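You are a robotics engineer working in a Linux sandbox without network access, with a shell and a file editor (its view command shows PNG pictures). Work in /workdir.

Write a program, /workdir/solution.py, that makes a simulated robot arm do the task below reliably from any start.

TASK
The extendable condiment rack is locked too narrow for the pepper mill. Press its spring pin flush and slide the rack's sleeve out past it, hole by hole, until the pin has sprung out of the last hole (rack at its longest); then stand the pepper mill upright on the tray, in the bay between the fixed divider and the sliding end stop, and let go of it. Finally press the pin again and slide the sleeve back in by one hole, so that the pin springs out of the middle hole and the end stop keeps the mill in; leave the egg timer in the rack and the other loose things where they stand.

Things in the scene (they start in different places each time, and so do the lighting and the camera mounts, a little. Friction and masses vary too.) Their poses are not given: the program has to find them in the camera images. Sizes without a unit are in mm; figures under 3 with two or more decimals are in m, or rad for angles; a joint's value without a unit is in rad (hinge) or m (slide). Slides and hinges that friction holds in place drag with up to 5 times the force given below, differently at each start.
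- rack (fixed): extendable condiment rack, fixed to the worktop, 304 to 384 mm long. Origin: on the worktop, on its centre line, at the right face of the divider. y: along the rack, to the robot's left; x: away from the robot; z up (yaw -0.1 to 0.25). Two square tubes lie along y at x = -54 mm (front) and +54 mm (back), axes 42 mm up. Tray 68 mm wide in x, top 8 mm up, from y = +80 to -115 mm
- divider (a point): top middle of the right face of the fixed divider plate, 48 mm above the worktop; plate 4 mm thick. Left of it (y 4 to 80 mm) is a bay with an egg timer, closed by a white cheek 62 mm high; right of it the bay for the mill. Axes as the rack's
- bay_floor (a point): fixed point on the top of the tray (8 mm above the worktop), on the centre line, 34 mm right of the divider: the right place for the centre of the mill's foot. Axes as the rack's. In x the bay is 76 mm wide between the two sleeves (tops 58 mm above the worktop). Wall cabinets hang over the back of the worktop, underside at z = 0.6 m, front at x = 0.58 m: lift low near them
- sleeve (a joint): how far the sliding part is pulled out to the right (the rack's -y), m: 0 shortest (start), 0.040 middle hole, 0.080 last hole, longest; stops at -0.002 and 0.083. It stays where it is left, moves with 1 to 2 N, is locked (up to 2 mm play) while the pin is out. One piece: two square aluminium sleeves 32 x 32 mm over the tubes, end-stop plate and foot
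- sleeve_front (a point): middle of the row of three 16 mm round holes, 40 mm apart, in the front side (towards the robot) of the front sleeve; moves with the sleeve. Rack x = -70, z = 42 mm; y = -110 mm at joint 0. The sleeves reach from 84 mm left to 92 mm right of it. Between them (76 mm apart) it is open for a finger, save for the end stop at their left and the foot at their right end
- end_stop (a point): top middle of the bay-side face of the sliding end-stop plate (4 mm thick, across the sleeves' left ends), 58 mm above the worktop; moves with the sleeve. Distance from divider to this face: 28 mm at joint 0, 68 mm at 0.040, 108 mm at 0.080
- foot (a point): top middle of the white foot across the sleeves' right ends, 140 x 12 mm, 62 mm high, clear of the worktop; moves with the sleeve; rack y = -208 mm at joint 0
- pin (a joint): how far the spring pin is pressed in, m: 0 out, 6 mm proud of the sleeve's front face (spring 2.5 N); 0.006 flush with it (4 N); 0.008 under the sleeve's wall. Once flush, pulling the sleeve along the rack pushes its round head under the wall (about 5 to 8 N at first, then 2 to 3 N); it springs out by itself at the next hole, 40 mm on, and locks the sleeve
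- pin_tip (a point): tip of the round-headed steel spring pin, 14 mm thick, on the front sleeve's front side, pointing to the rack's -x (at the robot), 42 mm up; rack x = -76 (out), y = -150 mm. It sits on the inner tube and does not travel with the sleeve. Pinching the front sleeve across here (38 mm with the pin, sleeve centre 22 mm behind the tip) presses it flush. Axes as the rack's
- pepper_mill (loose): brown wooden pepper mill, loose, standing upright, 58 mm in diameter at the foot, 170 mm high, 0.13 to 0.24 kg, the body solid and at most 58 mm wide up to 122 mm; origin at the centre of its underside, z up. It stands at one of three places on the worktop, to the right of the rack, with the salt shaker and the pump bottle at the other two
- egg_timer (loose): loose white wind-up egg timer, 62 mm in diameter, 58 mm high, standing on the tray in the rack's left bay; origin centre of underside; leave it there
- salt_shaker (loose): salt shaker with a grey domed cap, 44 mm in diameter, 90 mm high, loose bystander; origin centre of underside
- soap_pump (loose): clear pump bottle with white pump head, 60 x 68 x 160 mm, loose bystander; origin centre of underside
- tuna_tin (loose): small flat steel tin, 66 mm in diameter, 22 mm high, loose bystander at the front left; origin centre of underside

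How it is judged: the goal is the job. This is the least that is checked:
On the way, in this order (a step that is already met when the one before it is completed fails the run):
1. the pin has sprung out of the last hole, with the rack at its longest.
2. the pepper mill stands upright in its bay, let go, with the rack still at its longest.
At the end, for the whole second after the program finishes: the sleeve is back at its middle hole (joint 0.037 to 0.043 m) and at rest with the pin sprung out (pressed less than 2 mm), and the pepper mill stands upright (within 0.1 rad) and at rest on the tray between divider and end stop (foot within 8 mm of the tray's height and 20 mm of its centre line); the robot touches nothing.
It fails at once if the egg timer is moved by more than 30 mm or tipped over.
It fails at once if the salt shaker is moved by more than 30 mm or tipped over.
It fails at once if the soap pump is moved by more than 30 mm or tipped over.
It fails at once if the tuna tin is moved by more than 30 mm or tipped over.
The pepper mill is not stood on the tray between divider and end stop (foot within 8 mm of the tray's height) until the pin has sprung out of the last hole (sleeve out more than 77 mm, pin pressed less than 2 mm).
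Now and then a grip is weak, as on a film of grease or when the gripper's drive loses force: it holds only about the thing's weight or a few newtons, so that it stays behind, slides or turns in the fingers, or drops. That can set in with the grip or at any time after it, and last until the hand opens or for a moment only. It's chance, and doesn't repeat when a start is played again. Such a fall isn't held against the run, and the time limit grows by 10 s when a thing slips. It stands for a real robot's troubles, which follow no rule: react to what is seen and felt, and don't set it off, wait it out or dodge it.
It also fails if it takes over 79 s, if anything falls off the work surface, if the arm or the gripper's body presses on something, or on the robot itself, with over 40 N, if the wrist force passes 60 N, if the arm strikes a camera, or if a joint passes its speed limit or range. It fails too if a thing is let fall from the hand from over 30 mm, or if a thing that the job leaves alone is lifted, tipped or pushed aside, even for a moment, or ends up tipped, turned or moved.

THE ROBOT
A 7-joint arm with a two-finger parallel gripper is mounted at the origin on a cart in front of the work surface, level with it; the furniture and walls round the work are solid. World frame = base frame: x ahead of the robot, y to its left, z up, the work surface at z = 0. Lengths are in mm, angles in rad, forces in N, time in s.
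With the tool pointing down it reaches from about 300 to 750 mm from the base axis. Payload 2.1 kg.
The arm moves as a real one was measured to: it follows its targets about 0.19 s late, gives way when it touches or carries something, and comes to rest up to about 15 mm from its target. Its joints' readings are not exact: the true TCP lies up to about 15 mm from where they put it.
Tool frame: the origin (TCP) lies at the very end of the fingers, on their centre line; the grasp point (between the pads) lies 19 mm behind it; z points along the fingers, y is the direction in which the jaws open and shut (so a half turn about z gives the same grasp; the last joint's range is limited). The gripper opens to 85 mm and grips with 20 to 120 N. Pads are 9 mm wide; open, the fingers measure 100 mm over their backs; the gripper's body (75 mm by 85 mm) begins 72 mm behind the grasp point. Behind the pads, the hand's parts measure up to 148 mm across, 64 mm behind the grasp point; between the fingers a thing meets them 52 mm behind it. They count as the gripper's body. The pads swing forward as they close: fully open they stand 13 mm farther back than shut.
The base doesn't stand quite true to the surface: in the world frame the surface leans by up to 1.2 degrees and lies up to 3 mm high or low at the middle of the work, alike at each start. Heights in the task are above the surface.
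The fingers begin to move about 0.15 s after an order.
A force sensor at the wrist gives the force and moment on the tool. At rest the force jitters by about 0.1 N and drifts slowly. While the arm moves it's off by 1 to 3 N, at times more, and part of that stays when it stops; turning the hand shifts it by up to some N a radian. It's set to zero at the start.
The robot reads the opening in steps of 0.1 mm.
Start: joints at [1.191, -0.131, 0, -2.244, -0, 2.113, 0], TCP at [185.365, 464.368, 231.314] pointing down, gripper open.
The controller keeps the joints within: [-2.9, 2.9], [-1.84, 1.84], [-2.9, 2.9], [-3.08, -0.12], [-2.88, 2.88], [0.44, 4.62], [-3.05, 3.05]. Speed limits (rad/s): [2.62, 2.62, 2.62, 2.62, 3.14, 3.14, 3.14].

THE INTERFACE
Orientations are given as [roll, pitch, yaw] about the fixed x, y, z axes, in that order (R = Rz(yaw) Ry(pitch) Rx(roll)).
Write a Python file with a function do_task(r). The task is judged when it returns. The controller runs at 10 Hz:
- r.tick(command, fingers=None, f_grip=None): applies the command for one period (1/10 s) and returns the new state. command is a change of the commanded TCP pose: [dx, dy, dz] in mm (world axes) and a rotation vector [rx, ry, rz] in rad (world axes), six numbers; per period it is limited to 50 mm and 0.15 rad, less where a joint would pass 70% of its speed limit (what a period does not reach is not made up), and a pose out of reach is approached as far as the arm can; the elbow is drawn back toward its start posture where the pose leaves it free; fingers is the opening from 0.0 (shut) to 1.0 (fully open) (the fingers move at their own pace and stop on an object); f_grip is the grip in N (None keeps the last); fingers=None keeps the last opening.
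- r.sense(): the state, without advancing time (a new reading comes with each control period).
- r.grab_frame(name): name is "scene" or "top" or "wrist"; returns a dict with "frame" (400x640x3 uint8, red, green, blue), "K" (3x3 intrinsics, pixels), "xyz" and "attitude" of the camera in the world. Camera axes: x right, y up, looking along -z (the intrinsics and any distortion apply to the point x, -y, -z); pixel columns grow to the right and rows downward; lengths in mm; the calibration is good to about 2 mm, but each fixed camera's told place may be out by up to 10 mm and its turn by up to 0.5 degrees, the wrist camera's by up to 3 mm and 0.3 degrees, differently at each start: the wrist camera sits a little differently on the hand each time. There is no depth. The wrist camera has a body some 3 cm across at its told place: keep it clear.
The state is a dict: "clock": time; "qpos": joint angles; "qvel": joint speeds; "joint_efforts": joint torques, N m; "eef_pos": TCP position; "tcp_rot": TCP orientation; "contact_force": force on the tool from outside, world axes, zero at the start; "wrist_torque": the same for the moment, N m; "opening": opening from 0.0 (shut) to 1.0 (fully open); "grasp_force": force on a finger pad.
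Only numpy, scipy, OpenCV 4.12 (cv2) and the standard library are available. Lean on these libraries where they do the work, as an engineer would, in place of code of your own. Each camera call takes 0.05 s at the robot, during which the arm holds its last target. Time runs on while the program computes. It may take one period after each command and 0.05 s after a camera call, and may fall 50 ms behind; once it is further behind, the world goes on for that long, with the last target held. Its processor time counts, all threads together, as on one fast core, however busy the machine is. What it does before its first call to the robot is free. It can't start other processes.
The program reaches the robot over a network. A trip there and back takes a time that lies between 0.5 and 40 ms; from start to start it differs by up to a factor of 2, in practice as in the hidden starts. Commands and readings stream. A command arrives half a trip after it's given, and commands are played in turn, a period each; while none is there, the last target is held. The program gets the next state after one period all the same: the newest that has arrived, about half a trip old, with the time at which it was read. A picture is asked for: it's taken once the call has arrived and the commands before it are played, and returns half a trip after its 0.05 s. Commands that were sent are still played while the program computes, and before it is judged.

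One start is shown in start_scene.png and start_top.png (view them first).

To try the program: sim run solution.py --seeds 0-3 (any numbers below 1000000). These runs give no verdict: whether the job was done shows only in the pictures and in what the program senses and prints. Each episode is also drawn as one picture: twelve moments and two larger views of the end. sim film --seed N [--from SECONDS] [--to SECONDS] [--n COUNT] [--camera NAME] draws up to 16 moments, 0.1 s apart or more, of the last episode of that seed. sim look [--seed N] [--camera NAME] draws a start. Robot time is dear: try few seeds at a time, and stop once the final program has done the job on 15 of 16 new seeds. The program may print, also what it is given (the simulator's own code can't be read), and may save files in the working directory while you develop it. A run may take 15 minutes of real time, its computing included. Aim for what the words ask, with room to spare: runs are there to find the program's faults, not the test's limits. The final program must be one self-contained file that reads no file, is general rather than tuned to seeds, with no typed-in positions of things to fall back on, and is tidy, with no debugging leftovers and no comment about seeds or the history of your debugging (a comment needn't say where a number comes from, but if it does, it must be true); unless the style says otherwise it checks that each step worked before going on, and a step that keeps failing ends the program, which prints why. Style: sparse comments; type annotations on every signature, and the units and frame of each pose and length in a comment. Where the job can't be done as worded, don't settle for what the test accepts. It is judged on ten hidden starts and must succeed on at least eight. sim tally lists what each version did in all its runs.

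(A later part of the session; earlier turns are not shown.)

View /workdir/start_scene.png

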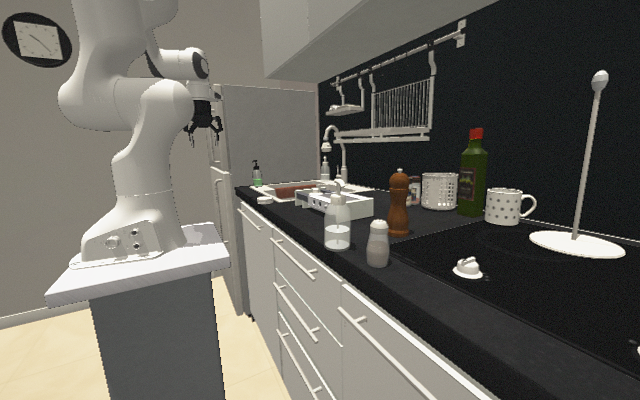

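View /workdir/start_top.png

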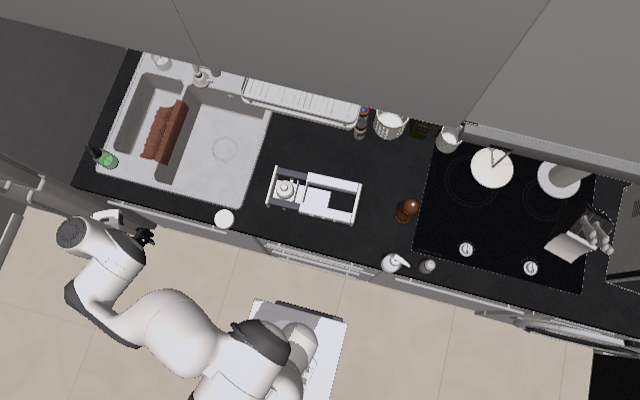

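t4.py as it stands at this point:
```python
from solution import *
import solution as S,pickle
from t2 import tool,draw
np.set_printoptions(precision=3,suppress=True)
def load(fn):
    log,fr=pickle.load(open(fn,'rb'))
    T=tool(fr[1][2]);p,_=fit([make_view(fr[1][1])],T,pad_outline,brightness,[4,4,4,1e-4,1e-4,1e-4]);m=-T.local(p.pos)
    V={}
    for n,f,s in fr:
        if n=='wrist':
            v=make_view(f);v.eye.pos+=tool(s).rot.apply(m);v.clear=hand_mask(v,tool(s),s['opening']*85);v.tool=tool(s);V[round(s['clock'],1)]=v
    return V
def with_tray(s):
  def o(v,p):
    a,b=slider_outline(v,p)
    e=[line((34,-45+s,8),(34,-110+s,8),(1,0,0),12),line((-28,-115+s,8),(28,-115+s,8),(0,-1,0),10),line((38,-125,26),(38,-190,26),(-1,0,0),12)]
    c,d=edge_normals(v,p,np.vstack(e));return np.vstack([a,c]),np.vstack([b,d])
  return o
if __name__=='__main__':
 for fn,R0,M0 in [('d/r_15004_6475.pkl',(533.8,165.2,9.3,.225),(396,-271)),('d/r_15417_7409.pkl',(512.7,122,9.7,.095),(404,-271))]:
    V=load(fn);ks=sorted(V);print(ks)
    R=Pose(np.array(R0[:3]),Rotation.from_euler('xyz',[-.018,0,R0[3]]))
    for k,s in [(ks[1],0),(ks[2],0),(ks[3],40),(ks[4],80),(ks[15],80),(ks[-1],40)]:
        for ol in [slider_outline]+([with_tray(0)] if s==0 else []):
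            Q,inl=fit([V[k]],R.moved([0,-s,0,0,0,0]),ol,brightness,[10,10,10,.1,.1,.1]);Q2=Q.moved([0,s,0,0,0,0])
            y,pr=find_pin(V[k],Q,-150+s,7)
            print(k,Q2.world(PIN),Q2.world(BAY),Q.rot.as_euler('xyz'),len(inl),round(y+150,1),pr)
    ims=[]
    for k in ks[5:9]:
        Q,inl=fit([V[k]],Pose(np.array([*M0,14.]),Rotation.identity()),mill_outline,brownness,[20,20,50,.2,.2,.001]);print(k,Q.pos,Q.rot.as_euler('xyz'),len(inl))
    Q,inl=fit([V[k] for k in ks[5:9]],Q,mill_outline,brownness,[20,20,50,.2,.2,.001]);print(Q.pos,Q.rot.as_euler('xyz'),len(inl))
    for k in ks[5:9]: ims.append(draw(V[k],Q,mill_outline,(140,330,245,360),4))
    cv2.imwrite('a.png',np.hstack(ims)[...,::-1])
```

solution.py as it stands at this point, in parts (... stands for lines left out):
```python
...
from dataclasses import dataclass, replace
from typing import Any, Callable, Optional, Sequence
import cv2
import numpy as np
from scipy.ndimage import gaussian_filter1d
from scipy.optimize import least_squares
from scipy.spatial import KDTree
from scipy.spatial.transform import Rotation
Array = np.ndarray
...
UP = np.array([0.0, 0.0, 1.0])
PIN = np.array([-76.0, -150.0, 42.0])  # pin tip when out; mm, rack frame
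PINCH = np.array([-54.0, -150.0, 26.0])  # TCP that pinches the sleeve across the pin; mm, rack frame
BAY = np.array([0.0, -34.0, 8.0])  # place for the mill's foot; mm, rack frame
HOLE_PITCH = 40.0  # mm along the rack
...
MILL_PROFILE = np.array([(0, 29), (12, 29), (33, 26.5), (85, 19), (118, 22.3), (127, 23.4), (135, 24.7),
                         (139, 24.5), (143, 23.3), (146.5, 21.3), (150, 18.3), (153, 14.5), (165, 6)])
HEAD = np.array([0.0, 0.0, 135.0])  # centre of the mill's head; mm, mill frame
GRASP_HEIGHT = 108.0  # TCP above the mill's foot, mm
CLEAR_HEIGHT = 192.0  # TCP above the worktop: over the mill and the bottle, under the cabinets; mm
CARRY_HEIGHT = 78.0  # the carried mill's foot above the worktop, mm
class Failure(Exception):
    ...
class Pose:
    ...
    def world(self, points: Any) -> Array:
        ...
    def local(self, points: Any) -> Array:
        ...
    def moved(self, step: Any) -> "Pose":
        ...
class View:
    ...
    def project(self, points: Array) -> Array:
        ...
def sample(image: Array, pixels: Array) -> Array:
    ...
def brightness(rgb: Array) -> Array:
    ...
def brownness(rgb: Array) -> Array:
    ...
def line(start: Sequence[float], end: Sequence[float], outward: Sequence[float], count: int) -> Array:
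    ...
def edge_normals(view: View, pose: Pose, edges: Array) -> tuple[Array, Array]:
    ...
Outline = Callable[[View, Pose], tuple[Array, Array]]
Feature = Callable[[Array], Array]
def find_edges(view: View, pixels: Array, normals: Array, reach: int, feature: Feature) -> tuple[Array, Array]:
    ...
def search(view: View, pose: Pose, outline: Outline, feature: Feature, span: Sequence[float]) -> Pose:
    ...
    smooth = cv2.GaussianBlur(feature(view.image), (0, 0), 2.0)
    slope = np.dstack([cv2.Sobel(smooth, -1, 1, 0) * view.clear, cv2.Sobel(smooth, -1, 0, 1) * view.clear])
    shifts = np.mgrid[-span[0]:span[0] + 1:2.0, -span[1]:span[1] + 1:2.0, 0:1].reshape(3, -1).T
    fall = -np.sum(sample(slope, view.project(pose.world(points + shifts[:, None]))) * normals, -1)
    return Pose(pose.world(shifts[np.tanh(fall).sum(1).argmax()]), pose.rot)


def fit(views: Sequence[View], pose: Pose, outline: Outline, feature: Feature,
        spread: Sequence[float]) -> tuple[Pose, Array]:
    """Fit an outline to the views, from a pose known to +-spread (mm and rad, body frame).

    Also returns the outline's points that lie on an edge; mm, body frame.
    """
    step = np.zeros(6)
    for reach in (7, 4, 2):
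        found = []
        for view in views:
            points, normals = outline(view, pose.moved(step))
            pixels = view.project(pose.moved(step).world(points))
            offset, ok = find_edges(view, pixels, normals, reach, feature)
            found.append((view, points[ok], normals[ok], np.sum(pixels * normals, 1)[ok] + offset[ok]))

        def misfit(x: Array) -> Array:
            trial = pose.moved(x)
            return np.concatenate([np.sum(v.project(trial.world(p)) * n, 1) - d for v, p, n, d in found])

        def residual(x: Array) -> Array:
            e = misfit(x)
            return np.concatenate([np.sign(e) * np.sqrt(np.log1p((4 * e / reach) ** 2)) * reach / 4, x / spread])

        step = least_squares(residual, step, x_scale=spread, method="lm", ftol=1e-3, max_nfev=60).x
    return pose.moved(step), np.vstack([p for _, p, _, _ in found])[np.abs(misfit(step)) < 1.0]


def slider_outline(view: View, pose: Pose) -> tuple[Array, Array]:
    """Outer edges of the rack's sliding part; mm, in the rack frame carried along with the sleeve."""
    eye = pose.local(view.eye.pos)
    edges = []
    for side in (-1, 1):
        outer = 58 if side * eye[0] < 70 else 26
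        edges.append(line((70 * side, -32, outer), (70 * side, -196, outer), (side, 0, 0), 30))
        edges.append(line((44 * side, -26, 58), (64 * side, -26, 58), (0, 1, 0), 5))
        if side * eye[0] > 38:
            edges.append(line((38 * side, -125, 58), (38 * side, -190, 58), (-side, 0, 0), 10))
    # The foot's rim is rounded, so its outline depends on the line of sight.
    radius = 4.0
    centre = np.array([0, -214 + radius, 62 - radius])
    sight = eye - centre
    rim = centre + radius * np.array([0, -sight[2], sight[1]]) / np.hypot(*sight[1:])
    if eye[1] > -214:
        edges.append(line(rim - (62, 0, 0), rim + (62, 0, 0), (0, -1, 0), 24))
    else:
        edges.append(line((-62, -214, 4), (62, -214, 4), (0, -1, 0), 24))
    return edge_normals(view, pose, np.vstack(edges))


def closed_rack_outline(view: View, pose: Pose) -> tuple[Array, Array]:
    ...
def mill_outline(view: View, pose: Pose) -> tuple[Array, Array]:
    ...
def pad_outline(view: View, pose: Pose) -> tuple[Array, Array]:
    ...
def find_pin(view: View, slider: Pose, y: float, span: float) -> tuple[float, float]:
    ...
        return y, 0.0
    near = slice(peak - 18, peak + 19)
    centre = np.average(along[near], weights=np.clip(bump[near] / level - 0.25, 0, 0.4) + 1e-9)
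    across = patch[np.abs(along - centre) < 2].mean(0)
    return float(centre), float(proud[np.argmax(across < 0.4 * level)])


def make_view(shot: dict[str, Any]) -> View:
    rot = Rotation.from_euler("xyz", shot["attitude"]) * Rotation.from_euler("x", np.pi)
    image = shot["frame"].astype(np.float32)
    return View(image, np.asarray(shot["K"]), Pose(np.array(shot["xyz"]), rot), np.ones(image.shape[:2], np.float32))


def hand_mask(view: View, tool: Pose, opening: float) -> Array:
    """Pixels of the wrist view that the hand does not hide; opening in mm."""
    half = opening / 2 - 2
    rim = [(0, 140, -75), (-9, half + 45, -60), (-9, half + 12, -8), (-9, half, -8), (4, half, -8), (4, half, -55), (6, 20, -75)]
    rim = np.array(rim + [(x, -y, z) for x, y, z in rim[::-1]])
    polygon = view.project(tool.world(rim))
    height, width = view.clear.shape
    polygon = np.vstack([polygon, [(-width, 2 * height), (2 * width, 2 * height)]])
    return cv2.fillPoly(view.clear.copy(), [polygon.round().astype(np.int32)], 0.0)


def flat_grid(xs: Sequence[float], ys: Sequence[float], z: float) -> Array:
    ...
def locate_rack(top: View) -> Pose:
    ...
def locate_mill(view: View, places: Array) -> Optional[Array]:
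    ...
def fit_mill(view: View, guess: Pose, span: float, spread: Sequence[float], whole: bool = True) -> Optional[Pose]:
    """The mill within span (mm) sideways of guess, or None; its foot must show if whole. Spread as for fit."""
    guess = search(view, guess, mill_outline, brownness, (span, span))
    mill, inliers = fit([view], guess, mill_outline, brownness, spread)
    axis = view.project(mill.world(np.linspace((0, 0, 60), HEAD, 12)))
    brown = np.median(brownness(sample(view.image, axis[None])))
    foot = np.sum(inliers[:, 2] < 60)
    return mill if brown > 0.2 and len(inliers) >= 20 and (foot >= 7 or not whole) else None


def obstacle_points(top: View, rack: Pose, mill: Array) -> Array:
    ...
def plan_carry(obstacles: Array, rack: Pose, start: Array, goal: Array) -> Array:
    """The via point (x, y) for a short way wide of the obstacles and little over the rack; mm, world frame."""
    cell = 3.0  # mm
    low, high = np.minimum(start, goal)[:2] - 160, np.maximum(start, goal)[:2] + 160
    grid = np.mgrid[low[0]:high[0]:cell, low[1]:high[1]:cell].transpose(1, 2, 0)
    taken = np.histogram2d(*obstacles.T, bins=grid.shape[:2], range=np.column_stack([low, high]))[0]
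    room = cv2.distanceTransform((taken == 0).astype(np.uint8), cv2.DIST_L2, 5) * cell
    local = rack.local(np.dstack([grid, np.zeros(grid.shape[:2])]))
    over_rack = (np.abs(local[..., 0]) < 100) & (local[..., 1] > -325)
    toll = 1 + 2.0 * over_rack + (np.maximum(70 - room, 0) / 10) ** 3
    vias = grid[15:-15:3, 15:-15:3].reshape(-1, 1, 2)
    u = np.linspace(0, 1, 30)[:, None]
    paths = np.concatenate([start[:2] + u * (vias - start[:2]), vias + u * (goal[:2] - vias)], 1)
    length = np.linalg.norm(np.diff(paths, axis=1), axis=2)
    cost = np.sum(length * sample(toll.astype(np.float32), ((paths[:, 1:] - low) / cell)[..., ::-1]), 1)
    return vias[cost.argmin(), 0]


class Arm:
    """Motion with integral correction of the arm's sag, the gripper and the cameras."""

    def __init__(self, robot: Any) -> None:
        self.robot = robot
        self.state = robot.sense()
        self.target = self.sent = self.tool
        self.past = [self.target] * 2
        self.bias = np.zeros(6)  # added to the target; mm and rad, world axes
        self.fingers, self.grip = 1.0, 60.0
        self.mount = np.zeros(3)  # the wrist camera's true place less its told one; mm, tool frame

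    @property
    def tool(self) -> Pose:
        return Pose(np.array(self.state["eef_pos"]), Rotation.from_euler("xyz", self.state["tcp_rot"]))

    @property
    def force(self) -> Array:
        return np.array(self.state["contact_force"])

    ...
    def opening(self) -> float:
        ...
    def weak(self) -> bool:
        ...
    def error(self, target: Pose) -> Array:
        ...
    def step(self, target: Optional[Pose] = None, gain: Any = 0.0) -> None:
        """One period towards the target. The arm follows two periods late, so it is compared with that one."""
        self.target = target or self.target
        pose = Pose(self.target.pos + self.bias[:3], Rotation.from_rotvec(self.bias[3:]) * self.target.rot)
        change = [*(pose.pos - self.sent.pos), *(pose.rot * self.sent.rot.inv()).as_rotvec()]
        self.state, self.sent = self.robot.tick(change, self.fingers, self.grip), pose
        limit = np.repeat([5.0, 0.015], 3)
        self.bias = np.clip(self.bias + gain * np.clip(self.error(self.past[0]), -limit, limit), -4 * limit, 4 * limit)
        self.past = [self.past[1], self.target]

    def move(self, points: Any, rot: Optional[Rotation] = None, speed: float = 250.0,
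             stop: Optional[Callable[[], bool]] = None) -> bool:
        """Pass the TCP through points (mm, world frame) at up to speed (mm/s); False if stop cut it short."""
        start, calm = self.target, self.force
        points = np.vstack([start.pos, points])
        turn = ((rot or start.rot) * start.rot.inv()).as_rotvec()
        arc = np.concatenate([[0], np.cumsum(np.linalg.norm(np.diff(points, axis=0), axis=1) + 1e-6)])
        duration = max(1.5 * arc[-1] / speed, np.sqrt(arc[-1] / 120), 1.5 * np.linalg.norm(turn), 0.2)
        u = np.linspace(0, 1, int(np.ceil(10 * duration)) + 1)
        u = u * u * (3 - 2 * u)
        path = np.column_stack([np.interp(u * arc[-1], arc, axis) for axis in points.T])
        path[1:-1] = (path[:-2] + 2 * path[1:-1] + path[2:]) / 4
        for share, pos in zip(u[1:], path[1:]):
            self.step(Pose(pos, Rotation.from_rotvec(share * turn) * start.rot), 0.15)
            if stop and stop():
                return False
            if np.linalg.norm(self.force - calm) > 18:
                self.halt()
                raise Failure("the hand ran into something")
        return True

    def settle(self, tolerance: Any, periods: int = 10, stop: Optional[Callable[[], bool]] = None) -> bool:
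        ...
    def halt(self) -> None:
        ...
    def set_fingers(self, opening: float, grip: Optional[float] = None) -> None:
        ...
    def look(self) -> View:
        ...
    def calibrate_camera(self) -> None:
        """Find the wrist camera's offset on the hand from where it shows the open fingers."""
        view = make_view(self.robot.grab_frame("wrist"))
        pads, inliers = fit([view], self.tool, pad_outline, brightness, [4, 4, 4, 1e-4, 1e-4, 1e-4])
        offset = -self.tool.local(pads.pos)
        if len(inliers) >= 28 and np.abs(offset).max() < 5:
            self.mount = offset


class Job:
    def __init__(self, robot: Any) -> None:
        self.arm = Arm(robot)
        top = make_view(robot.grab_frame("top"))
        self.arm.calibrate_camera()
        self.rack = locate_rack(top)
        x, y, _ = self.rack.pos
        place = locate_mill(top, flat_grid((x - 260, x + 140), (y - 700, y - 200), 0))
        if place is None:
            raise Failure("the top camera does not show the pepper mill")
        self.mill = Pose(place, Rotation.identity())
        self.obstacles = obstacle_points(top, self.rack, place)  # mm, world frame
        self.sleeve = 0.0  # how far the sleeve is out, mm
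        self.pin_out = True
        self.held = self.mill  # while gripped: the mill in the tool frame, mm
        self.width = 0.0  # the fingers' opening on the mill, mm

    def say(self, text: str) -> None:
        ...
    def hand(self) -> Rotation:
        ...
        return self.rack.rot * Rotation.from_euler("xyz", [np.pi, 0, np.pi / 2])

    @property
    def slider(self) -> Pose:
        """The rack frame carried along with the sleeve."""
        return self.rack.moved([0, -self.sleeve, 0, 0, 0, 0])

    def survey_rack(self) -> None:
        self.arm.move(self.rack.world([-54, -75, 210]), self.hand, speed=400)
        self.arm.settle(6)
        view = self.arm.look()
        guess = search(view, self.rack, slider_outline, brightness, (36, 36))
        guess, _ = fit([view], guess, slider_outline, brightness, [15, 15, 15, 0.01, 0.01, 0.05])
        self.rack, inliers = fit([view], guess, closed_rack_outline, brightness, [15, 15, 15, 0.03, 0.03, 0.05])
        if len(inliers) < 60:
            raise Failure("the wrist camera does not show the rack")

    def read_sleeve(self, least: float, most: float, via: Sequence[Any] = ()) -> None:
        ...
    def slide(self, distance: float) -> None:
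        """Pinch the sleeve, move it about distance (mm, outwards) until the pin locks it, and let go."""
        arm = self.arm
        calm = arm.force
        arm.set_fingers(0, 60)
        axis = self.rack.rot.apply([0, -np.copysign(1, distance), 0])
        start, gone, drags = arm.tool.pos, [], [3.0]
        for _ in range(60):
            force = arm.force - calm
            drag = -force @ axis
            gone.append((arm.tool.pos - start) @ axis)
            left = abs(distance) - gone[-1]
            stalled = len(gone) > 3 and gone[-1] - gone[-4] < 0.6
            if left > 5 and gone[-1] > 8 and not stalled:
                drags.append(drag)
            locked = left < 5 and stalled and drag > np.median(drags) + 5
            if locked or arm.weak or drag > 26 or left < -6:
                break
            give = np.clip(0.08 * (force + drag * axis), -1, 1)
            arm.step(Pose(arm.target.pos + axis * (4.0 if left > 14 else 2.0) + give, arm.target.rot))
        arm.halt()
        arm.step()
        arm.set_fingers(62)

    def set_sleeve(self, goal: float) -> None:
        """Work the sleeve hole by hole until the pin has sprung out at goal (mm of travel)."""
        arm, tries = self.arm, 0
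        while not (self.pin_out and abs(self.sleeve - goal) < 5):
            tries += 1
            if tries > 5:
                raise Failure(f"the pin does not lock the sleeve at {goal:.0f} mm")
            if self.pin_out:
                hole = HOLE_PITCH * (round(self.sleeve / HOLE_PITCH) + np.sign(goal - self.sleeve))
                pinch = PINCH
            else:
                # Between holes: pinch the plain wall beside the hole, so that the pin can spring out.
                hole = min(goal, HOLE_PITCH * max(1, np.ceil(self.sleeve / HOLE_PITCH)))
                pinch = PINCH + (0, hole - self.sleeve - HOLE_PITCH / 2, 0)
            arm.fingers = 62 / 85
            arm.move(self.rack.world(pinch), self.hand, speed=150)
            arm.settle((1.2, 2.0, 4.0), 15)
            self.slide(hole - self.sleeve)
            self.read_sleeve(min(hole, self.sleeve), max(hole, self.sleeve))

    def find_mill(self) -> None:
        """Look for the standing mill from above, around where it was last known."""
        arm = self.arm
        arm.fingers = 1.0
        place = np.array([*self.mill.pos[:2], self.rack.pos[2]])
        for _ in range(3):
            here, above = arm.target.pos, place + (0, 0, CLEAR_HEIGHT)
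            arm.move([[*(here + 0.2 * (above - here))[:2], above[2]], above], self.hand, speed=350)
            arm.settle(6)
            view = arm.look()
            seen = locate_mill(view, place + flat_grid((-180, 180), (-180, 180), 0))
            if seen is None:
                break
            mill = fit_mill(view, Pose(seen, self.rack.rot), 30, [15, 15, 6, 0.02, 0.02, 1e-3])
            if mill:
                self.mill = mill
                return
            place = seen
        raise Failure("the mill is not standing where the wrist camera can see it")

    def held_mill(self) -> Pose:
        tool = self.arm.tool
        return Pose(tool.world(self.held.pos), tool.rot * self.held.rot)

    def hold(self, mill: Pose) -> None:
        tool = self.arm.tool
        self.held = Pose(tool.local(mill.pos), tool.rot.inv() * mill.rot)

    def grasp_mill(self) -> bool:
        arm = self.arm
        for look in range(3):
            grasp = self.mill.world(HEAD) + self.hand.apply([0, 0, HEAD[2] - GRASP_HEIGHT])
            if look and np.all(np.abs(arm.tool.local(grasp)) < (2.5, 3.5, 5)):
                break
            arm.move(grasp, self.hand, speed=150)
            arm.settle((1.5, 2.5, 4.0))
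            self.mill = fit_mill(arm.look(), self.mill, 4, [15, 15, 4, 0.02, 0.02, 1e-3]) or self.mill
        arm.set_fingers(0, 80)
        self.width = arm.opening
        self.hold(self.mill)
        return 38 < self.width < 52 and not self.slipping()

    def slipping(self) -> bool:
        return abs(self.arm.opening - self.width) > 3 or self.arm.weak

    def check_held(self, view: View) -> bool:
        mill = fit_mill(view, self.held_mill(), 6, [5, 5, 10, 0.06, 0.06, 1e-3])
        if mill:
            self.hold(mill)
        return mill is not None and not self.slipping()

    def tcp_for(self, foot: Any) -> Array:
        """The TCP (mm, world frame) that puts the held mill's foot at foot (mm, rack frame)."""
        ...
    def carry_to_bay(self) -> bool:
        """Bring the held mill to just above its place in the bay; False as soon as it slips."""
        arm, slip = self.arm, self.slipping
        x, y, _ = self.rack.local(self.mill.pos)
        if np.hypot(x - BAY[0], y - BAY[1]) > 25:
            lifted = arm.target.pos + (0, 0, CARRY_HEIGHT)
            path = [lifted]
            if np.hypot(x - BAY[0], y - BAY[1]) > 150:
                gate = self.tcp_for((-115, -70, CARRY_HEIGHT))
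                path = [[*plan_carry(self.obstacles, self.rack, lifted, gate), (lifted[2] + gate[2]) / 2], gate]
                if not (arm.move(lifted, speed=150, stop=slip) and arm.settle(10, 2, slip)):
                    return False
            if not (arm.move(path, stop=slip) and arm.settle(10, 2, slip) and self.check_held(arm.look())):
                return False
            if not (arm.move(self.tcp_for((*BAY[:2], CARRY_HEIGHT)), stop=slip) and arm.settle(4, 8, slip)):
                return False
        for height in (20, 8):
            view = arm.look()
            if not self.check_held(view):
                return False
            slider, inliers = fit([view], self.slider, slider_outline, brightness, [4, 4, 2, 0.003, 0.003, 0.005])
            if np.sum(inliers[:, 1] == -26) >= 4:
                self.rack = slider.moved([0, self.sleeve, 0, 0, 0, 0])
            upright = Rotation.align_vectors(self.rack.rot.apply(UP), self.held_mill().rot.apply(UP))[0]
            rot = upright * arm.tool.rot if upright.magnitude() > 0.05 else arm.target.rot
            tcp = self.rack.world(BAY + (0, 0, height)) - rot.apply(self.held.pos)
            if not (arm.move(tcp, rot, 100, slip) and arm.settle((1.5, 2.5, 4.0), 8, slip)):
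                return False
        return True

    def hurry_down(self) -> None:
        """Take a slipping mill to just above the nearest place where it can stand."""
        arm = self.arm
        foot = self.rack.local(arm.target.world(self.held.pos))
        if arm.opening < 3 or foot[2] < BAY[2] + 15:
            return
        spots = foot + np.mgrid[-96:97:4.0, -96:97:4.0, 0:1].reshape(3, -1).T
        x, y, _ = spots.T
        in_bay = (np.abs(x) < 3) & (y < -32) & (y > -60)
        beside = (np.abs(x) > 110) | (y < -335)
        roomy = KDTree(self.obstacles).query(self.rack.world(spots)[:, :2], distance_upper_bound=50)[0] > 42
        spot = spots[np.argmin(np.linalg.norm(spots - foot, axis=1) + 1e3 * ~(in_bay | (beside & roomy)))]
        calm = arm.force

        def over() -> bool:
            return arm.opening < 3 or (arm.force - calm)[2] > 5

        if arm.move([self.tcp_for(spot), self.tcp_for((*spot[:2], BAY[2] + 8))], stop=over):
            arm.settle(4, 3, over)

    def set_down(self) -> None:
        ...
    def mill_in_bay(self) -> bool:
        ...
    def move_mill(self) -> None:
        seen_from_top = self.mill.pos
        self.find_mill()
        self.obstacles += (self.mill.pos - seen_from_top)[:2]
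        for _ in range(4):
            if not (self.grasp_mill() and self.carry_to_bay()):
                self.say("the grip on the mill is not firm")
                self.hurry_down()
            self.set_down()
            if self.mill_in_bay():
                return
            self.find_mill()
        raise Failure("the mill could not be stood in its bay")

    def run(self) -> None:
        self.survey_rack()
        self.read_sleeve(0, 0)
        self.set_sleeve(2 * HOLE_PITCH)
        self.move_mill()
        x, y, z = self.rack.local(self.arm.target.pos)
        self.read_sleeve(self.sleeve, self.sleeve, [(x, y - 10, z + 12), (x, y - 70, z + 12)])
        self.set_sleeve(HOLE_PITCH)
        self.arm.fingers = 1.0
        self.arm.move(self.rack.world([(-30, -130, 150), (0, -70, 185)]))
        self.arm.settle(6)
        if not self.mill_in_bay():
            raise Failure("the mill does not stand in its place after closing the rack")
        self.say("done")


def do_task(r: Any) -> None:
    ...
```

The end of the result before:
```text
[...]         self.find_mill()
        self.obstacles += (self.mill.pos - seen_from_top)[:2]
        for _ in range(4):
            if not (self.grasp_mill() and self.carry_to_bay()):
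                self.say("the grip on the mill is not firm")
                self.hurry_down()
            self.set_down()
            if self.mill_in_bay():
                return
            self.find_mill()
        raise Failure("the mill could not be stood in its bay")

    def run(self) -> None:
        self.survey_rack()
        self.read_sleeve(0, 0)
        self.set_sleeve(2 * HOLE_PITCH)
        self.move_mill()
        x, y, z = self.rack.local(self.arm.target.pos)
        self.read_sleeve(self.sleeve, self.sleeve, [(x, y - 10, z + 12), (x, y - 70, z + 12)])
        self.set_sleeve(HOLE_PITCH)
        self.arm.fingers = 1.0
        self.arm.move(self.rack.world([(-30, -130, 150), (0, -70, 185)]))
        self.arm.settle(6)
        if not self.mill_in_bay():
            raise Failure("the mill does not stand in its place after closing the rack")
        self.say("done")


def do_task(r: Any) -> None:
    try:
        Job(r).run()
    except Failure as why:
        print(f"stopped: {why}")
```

```bash
cd /workdir; python3 - <<'E'
s=open('solution.py').read()
def rep(a,b):
    global s
    assert a in s,a
    s=s.replace(a,b)
a=s.index("def fit(views");b=s.index("def slider_outline")
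s=s[:a]+'''def fit(view: View, pose: Pose, outline: Outline, feature: Feature, spread: Sequence[float]) -> tuple[Pose, Array]:
    """Fit an outline to the view, from a pose known to +-spread (mm and rad, body frame).

    Also returns the outline's points that lie on an edge; mm, body frame.
    """
    step = np.zeros(6)
    for reach in (7, 4, 2):
        points, normals = outline(view, pose.moved(step))
        pixels = view.project(pose.moved(step).world(points))
        offset, ok = find_edges(view, pixels, normals, reach, feature)
        points, normals, edges = points[ok], normals[ok], (pixels + offset[:, None] * normals)[ok]

        def misfit(x: Array) -> Array:
            return np.sum((view.project(pose.moved(x).world(points)) - edges) * normals, 1)

        def residual(x: Array) -> Array:
            e = misfit(x)
            return np.concatenate([np.sign(e) * np.sqrt(np.log1p((4 * e / reach) ** 2)) * reach / 4, x / spread])

        step = least_squares(residual, step, x_scale=spread, method="lm", ftol=1e-3, max_nfev=60).x
    return pose.moved(step), points[np.abs(misfit(step)) < 1.0]


'''+s[b:]
rep("fit([view], ","fit(view, ")
rep('''    rim = [(0, 140, -75), (-9, half + 45, -60), (-9, half + 12, -8), (-9, half, -8), (4, half, -8), (4, half, -55), (6, 20, -75)]
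''','''    rim = [(0, 140, -75), (-9, half + 45, -60), (-9, half + 12, -8), (-9, half, -8),
           (4, half, -8), (4, half, -55), (6, 20, -75)]  # mm, tool frame
''')
rep('''def make_view(shot: dict[str, Any]) -> View:
''','''def make_view(shot: dict[str, Any]) -> View:
    """A camera's picture with its told pose; mm, world frame."""
''')
rep('''        offset = -self.tool.local(pads.pos)
        if len(inliers) >= 28 and np.abs(offset).max() < 5:
            self.mount = offset
''','''        self.mount = -self.tool.local(pads.pos)
        if len(inliers) < 20 or np.abs(self.mount).max() > 6:
            raise Failure("the wrist camera does not show the fingers where they should be")
''')
rep('''        self.target = self.sent = self.tool
        self.past = [self.target] * 2
''','''        self.target = self.sent = self.tool  # TCP poses wanted and commanded; mm, world frame
        self.past = [self.target] * 2  # the last two targets
''')
rep("        self.fingers, self.grip = 1.0, 60.0\n","        self.fingers, self.grip = 1.0, 60.0  # share of the full opening; N\n")
rep('''    def tool(self) -> Pose:
''','''    def tool(self) -> Pose:
        """The TCP as read; mm, world frame."""
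''')
rep('''    def force(self) -> Array:
''','''    def force(self) -> Array:
        """On the tool; N, world axes."""
''')
rep('''"""One period towards the target. The arm follows two periods late, so it is compared with that one."""''','''"""One period towards the target (mm, world frame); the arm is compared with the one two periods back."""''')
rep('''"""Pass the TCP through points (mm, world frame) at up to speed (mm/s); False if stop cut it short."""''','''"""Pass the TCP through points (mm, world frame) at up to speed (mm/s), turning to rot; False if stopped."""''')
rep('''class Job:
''','''class Job:
    """The task's steps, and what is known of the scene."""

''')
rep("        self.rack = locate_rack(top)\n","        self.rack = locate_rack(top)  # mm, world frame\n")
rep("        self.mill = Pose(place, Rotation.identity())\n","        self.mill = Pose(place, Rotation.identity())  # where it last stood; mm, world frame\n")
rep("self.held = self.mill  # while gripped: the mill in the tool frame, mm","self.held = Pose(np.zeros(3), Rotation.identity())  # the gripped mill; mm, tool frame")
rep('"""The rack frame carried along with the sleeve."""','"""The rack frame carried along with the sleeve; mm, world frame."""')
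rep('''    def survey_rack(self) -> None:
        self.arm.move(self.rack.world([-54, -75, 210]), self.hand, speed=400)
''','''    def survey_rack(self) -> None:
        """Refine the rack's pose from a wrist view of all its sliding part."""
        self.arm.move(self.rack.world([-54, -75, 210]), self.hand, speed=400)  # mm, rack frame
''')
rep("        start, gone, drags = arm.tool.pos, [], [3.0]\n","        start, gone, drags = arm.tool.pos, [], [3.0]  # mm, world frame; mm along the axis; N\n")
rep("            give = np.clip(0.08 * (force + drag * axis), -1, 1)\n","            give = np.clip(0.08 * (force + drag * axis), -1, 1)  # yields to sideways force; mm, world axes\n")
rep("                pinch = PINCH\n","                pinch = PINCH  # mm, rack frame\n")
rep("        place = np.array([*self.mill.pos[:2], self.rack.pos[2]])\n","        place = np.array([*self.mill.pos[:2], self.rack.pos[2]])  # on the worktop; mm, world frame\n")
rep('''    def held_mill(self) -> Pose:
''','''    def held_mill(self) -> Pose:
        """The gripped mill; mm, world frame."""
''')
rep('''    def hold(self, mill: Pose) -> None:
''','''    def hold(self, mill: Pose) -> None:
        """Note how the mill (mm, world frame) sits in the hand."""
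''')
rep('''    def grasp_mill(self) -> bool:
''','''    def grasp_mill(self) -> bool:
        """Grip the mill's head from above; whether the grip is firm."""
''')
rep("HEAD[2] - GRASP_HEIGHT])\n","HEAD[2] - GRASP_HEIGHT])  # mm, world frame\n")
rep('''    def check_held(self, view: View) -> bool:
''','''    def check_held(self, view: View) -> bool:
        """Whether the mill is firmly in the hand; updates how it sits there."""
''')
rep('''        x, y, _ = self.rack.local(self.mill.pos)
        if np.hypot(x - BAY[0], y - BAY[1]) > 25:
            lifted = arm.target.pos + (0, 0, CARRY_HEIGHT)
            path = [lifted]
            if np.hypot(x - BAY[0], y - BAY[1]) > 150:
                gate = self.tcp_for((-115, -70, CARRY_HEIGHT))
''','''        away = np.linalg.norm((self.rack.local(self.mill.pos) - BAY)[:2])  # mm
        if away > 25:
            lifted = arm.target.pos + (0, 0, CARRY_HEIGHT)  # TCP; mm, world frame
            path = [lifted]
            if away > 150:
                gate = self.tcp_for((-115, -70, CARRY_HEIGHT))  # TCP in front of the bay; mm, world frame
''')
rep("        for height in (20, 8):\n","        for height in (20, 8):  # the foot above the tray, mm\n")
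rep("- rot.apply(self.held.pos)\n            if not","- rot.apply(self.held.pos)  # mm, world frame\n            if not")
rep("        foot = self.rack.local(arm.target.world(self.held.pos))\n","        foot = self.rack.local(arm.target.world(self.held.pos))  # like the spots below: mm, rack frame\n")
rep('''        seen_from_top = self.mill.pos
        self.find_mill()
        self.obstacles += (self.mill.pos - seen_from_top)[:2]
''','''        """Stand the mill in its bay, gripping it afresh if it slips or stands badly."""
        seen_from_top = self.mill.pos  # mm, world frame
        self.find_mill()
        self.obstacles += (self.mill.pos - seen_from_top)[:2]  # takes out the top camera's error
''')
rep("        x, y, z = self.rack.local(self.arm.target.pos)\n","        x, y, z = self.rack.local(self.arm.target.pos)  # mm, rack frame; the hand leaves the mill sideways\n")
rep("(0, -70, 185)]))\n","(0, -70, 185)]))  # mm, rack frame\n")
rep("    radius = 4.0\n","    radius = 4.0  # mm\n")
open('solution.py','w').write(s)
E
awk 'length>120{print FILENAME": "FNR}' solution.py; sed -n '/^def fit_mill/,/def settle/p' solution.py; python3 -c "import solution" && sim run solution.py --seeds 100-107 | tee o2.txt
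```

```text
def fit_mill(view: View, guess: Pose, span: float, spread: Sequence[float], whole: bool = True) -> Optional[Pose]:
    """The mill within span (mm) sideways of guess, or None; its foot must show if whole. Spread as for fit."""
    guess = search(view, guess, mill_outline, brownness, (span, span))
    mill, inliers = fit(view, guess, mill_outline, brownness, spread)
    axis = view.project(mill.world(np.linspace((0, 0, 60), HEAD, 12)))
    brown = np.median(brownness(sample(view.image, axis[None])))
    foot = np.sum(inliers[:, 2] < 60)
    return mill if brown > 0.2 and len(inliers) >= 20 and (foot >= 7 or not whole) else None


def obstacle_points(top: View, rack: Pose, mill: Array) -> Array:
    """Light things near the rack, save it and the mill (foot at mill): bystanders and the worktop's edge.

    Rows of (x, y); mm, world frame.
    """
    grid = rack.world(flat_grid((-350, 200), (-700, 100), 60))
    plan = sample(top.image, top.project(grid)).mean(2)
    light = cv2.morphologyEx((plan > 75).astype(np.uint8), cv2.MORPH_OPEN, np.ones((3, 3))) > 0
    local = rack.local(grid)
    light &= (np.abs(local[..., 0]) > 90) | (local[..., 1] < -230)
    light &= np.linalg.norm(grid[..., :2] - mill[:2], axis=2) > 52
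    return grid[light][:, :2]


def plan_carry(obstacles: Array, rack: Pose, start: Array, goal: Array) -> Array:
    """The via point (x, y) for a short way wide of the obstacles and little over the rack; mm, world frame."""
    cell = 3.0  # mm
    low, high = np.minimum(start, goal)[:2] - 160, np.maximum(start, goal)[:2] + 160
    grid = np.mgrid[low[0]:high[0]:cell, low[1]:high[1]:cell].transpose(1, 2, 0)
    taken = np.histogram2d(*obstacles.T, bins=grid.shape[:2], range=np.column_stack([low, high]))[0]
    room = cv2.distanceTransform((taken == 0).astype(np.uint8), cv2.DIST_L2, 5) * cell
    local = rack.local(np.dstack([grid, np.zeros(grid.shape[:2])]))
    over_rack = (np.abs(local[..., 0]) < 100) & (local[..., 1] > -325)
    toll = 1 + 2.0 * over_rack + (np.maximum(70 - room, 0) / 10) ** 3
    vias = grid[15:-15:3, 15:-15:3].reshape(-1, 1, 2)
    u = np.linspace(0, 1, 30)[:, None]
    paths = np.concatenate([start[:2] + u * (vias - start[:2]), vias + u * (goal[:2] - vias)], 1)
    length = np.linalg.norm(np.diff(paths, axis=1), axis=2)
    cost = np.sum(length * sample(toll.astype(np.float32), ((paths[:, 1:] - low) / cell)[..., ::-1]), 1)
    return vias[cost.argmin(), 0]


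class Arm:
    """Motion with integral correction of the arm's sag, the gripper and the cameras."""

    def __init__(self, robot: Any) -> None:
        self.robot = robot
        self.state = robot.sense()
        self.target = self.sent = self.tool  # TCP poses wanted and commanded; mm, world frame
        self.past = [self.target] * 2  # the last two targets
        self.bias = np.zeros(6)  # added to the target; mm and rad, world axes
        self.fingers, self.grip = 1.0, 60.0  # share of the full opening; N
        self.mount = np.zeros(3)  # the wrist camera's true place less its told one; mm, tool frame

    @property
    def tool(self) -> Pose:
        """The TCP as read; mm, world frame."""
        return Pose(np.array(self.state["eef_pos"]), Rotation.from_euler("xyz", self.state["tcp_rot"]))

    @property
    def force(self) -> Array:
        """On the tool; N, world axes."""
        return np.array(self.state["contact_force"])

    @property
    def opening(self) -> float:
        """Gap between the pads, mm."""
        return 85.0 * self.state["opening"]

    @property
    def weak(self) -> bool:
        """Whether the pads press much less than ordered."""
        return self.state["grasp_force"] < 0.65 * self.grip

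    def error(self, target: Pose) -> Array:
        """From the tool to the target; mm and rad, world axes."""
        tool = self.tool
        return np.concatenate([target.pos - tool.pos, (target.rot * tool.rot.inv()).as_rotvec()])

    def step(self, target: Optional[Pose] = None, gain: Any = 0.0) -> None:
        """One period towards the target (mm, world frame); the arm is compared with the one two periods back."""
        self.target = target or self.target
        pose = Pose(self.target.pos + self.bias[:3], Rotation.from_rotvec(self.bias[3:]) * self.target.rot)
        change = [*(pose.pos - self.sent.pos), *(pose.rot * self.sent.rot.inv()).as_rotvec()]
        self.state, self.sent = self.robot.tick(change, self.fingers, self.grip), pose
        limit = np.repeat([5.0, 0.015], 3)
        self.bias = np.clip(self.bias + gain * np.clip(self.error(self.past[0]), -limit, limit), -4 * limit, 4 * limit)
        self.past = [self.past[1], self.target]

    def move(self, points: Any, rot: Optional[Rotation] = None, speed: float = 250.0,
             stop: Optional[Callable[[], bool]] = None) -> bool:
        """Pass the TCP through points (mm, world frame) at up to speed (mm/s), turning to rot; False if stopped."""
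        start, calm = self.target, self.force
        points = np.vstack([start.pos, points])
        turn = ((rot or start.rot) * start.rot.inv()).as_rotvec()
        arc = np.concatenate([[0], np.cumsum(np.linalg.norm(np.diff(points, axis=0), axis=1) + 1e-6)])
        duration = max(1.5 * arc[-1] / speed, np.sqrt(arc[-1] / 120), 1.5 * np.linalg.norm(turn), 0.2)
        u = np.linspace(0, 1, int(np.ceil(10 * duration)) + 1)
        u = u * u * (3 - 2 * u)
        path = np.column_stack([np.interp(u * arc[-1], arc, axis) for axis in points.T])
        path[1:-1] = (path[:-2] + 2 * path[1:-1] + path[2:]) / 4
        for share, pos in zip(u[1:], path[1:]):
            self.step(Pose(pos, Rotation.from_rotvec(share * turn) * start.rot), 0.15)
            if stop and stop():
                return False
            if np.linalg.norm(self.force - calm) > 18:
                self.halt()
                raise Failure("the hand ran into something")
        return True

    def settle(self, tolerance: Any, periods: int = 10, stop: Optional[Callable[[], bool]] = None) -> bool:
seed 100: ran (44.17 s)
  peaks (forces smoothed over 0.04 s; joint_speed as a share of its limit): {'wrist_N': 16.81, 'joint_speed': 0.29}
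  printed:
      4.5 s  sleeve out by -1.0 mm, pin 5.5 mm proud
     11.2 s  sleeve out by 40.3 mm, pin 5.8 mm proud
     17.1 s  sleeve out by 80.6 mm, pin 5.8 mm proud
     32.6 s  mill (-1.4, 0.7, 1.7) mm from its place, leaning 0.04 rad
     34.2 s  sleeve out by 80.7 mm, pin 6.0 mm proud
     41.1 s  sleeve out by 38.4 mm, pin 5.8 mm proud
     42.8 s  mill (0.5, 1.3, -0.5) mm from its place, leaning 0.02 rad
     42.8 s  done
seed 101: ran (45.37 s)
  peaks (forces smoothed over 0.04 s; joint_speed as a share of its limit): {'wrist_N': 15.3, 'joint_speed': 0.35}
  printed:
      4.3 s  sleeve out by -0.7 mm, pin 5.8 mm proud
     11.8 s  sleeve out by 40.6 mm, pin 5.5 mm proud
     18.8 s  sleeve out by 80.0 mm, pin 5.8 mm proud
     34.0 s  mill (-3.7, -5.8, 0.7) mm from its place, leaning 0.04 rad
     35.5 s  sleeve out by 81.0 mm, pin 5.8 mm proud
     42.5 s  sleeve out by 37.5 mm, pin 5.5 mm proud
     44.0 s  mill (-1.7, -0.7, -2.7) mm from its place, leaning 0.03 rad
     44.0 s  done
seed 102: ran (44.02 s, 0.05 s of it while the program computed)
  peaks (forces smoothed over 0.04 s; joint_speed as a share of its limit): {'wrist_N': 14.74, 'joint_speed': 0.31}
  printed:
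      4.5 s  sleeve out by -0.5 mm, pin 5.8 mm proud
     11.4 s  sleeve out by 40.6 mm, pin 6.0 mm proud
     17.7 s  sleeve out by 80.8 mm, pin 6.0 mm proud
     32.9 s  mill (-0.2, -0.2, 0.7) mm from its place, leaning 0.02 rad
     34.5 s  sleeve out by 81.4 mm, pin 6.2 mm proud
     41.1 s  sleeve out by 38.6 mm, pin 6.0 mm proud
     42.7 s  mill (1.7, 0.4, 0.5) mm from its place, leaning 0.02 rad
     42.7 s  done
seed 103: ran (46.42 s)
  peaks (forces smoothed over 0.04 s; joint_speed as a share of its limit): {'wrist_N': 13.96, 'joint_speed': 0.35}
  printed:
      4.5 s  sleeve out by -0.4 mm, pin 5.8 mm proud
     11.7 s  sleeve out by 41.0 mm, pin 6.0 mm proud
     18.8 s  sleeve out by 82.5 mm, pin 6.0 mm proud
     35.1 s  mill (-2.2, -1.4, 0.6) mm from its place, leaning 0.03 rad
     36.7 s  sleeve out by 82.2 mm, pin 5.8 mm proud
     43.5 s  sleeve out by 39.3 mm, pin 5.8 mm proud
     45.1 s  mill (-0.6, -0.6, -1.0) mm from its place, leaning 0.02 rad
     45.1 s  done
seed 104: ran (43.02 s)
  peaks (forces smoothed over 0.04 s; joint_speed as a share of its limit): {'wrist_N': 17.32, 'joint_speed': 0.3}
  printed:
      4.5 s  sleeve out by -0.8 mm, pin 5.0 mm proud
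     11.1 s  sleeve out by 39.8 mm, pin 5.5 mm proud
     16.9 s  sleeve out by 79.8 mm, pin 5.8 mm proud
     31.3 s  mill (3.3, -1.1, 0.4) mm from its place, leaning 0.04 rad
     33.0 s  sleeve out by 80.0 mm, pin 5.8 mm proud
     39.9 s  sleeve out by 37.9 mm, pin 5.8 mm proud
     41.7 s  mill (5.0, -2.6, 0.2) mm from its place, leaning 0.03 rad
     41.7 s  done
seed 105: ran (49.22 s)
  peaks (forces smoothed over 0.04 s; joint_speed as a share of its limit): {'wrist_N': 14.28, 'joint_speed': 0.33}
  printed:
      4.3 s  sleeve out by -0.7 mm, pin 5.8 mm proud
     11.2 s  sleeve out by 40.6 mm, pin 5.5 mm proud
     17.9 s  sleeve out by 80.8 mm, pin 2.0 mm proud
     23.8 s  sleeve out by 80.0 mm, pin 5.8 mm proud
     37.7 s  mill (1.0, -2.2, -0.9) mm from its place, leaning 0.04 rad
     39.4 s  sleeve out by 78.5 mm, pin 6.0 mm proud
     46.3 s  sleeve out by 38.4 mm, pin 5.8 mm proud
     47.9 s  mill (3.5, -1.1, -0.3) mm from its place, leaning 0.03 rad
     47.9 s  done
seed 106: ran (43.58 s)
  peaks (forces smoothed over 0.04 s; joint_speed as a share of its limit): {'wrist_N': 15.11, 'joint_speed': 0.33}
  printed:
      4.5 s  sleeve out by -0.3 mm, pin 5.5 mm proud
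     11.6 s  sleeve out by 41.3 mm, pin 5.8 mm proud
     18.4 s  sleeve out by 81.7 mm, pin 6.0 mm proud
     32.4 s  mill (-3.7, -3.6, 1.6) mm from its place, leaning 0.02 rad
     33.9 s  sleeve out by 81.9 mm, pin 6.0 mm proud
     40.7 s  sleeve out by 39.4 mm, pin 6.0 mm proud
     42.2 s  mill (-1.4, -1.8, 0.9) mm from its place, leaning 0.01 rad
     42.2 s  done
seed 107: ran (42.68 s)
  peaks (forces smoothed over 0.04 s; joint_speed as a share of its limit): {'wrist_N': 15.38, 'joint_speed': 0.36}
  printed:
      4.4 s  sleeve out by -0.6 mm, pin 5.5 mm proud
     11.4 s  sleeve out by 40.2 mm, pin 5.8 mm proud
     18.2 s  sleeve out by 80.3 mm, pin 5.8 mm proud
     31.5 s  mill (-1.7, -2.8, 0.5) mm from its place, leaning 0.01 rad
     33.0 s  sleeve out by 80.7 mm, pin 5.8 mm proud
     39.8 s  sleeve out by 38.3 mm, pin 5.5 mm proud
     41.3 s  mill (1.2, -0.6, -0.7) mm from its place, leaning 0.01 rad
     41.3 s  done
seed 100 drawn, picture: /workdir/pics/film_32_100.png
seed 101 drawn, picture: /workdir/pics/film_32_101.png
seed 102 drawn, picture: /workdir/pics/film_32_102.png
seed 103 drawn, picture: /workdir/pics/film_32_103.png
seed 104 drawn, picture: /workdir/pics/film_32_104.png
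seed 105 drawn, picture: /workdir/pics/film_32_105.png
seed 106 drawn, picture: /workdir/pics/film_32_106.png
seed 107 drawn, picture: /workdir/pics/film_32_107.png
8 run
```

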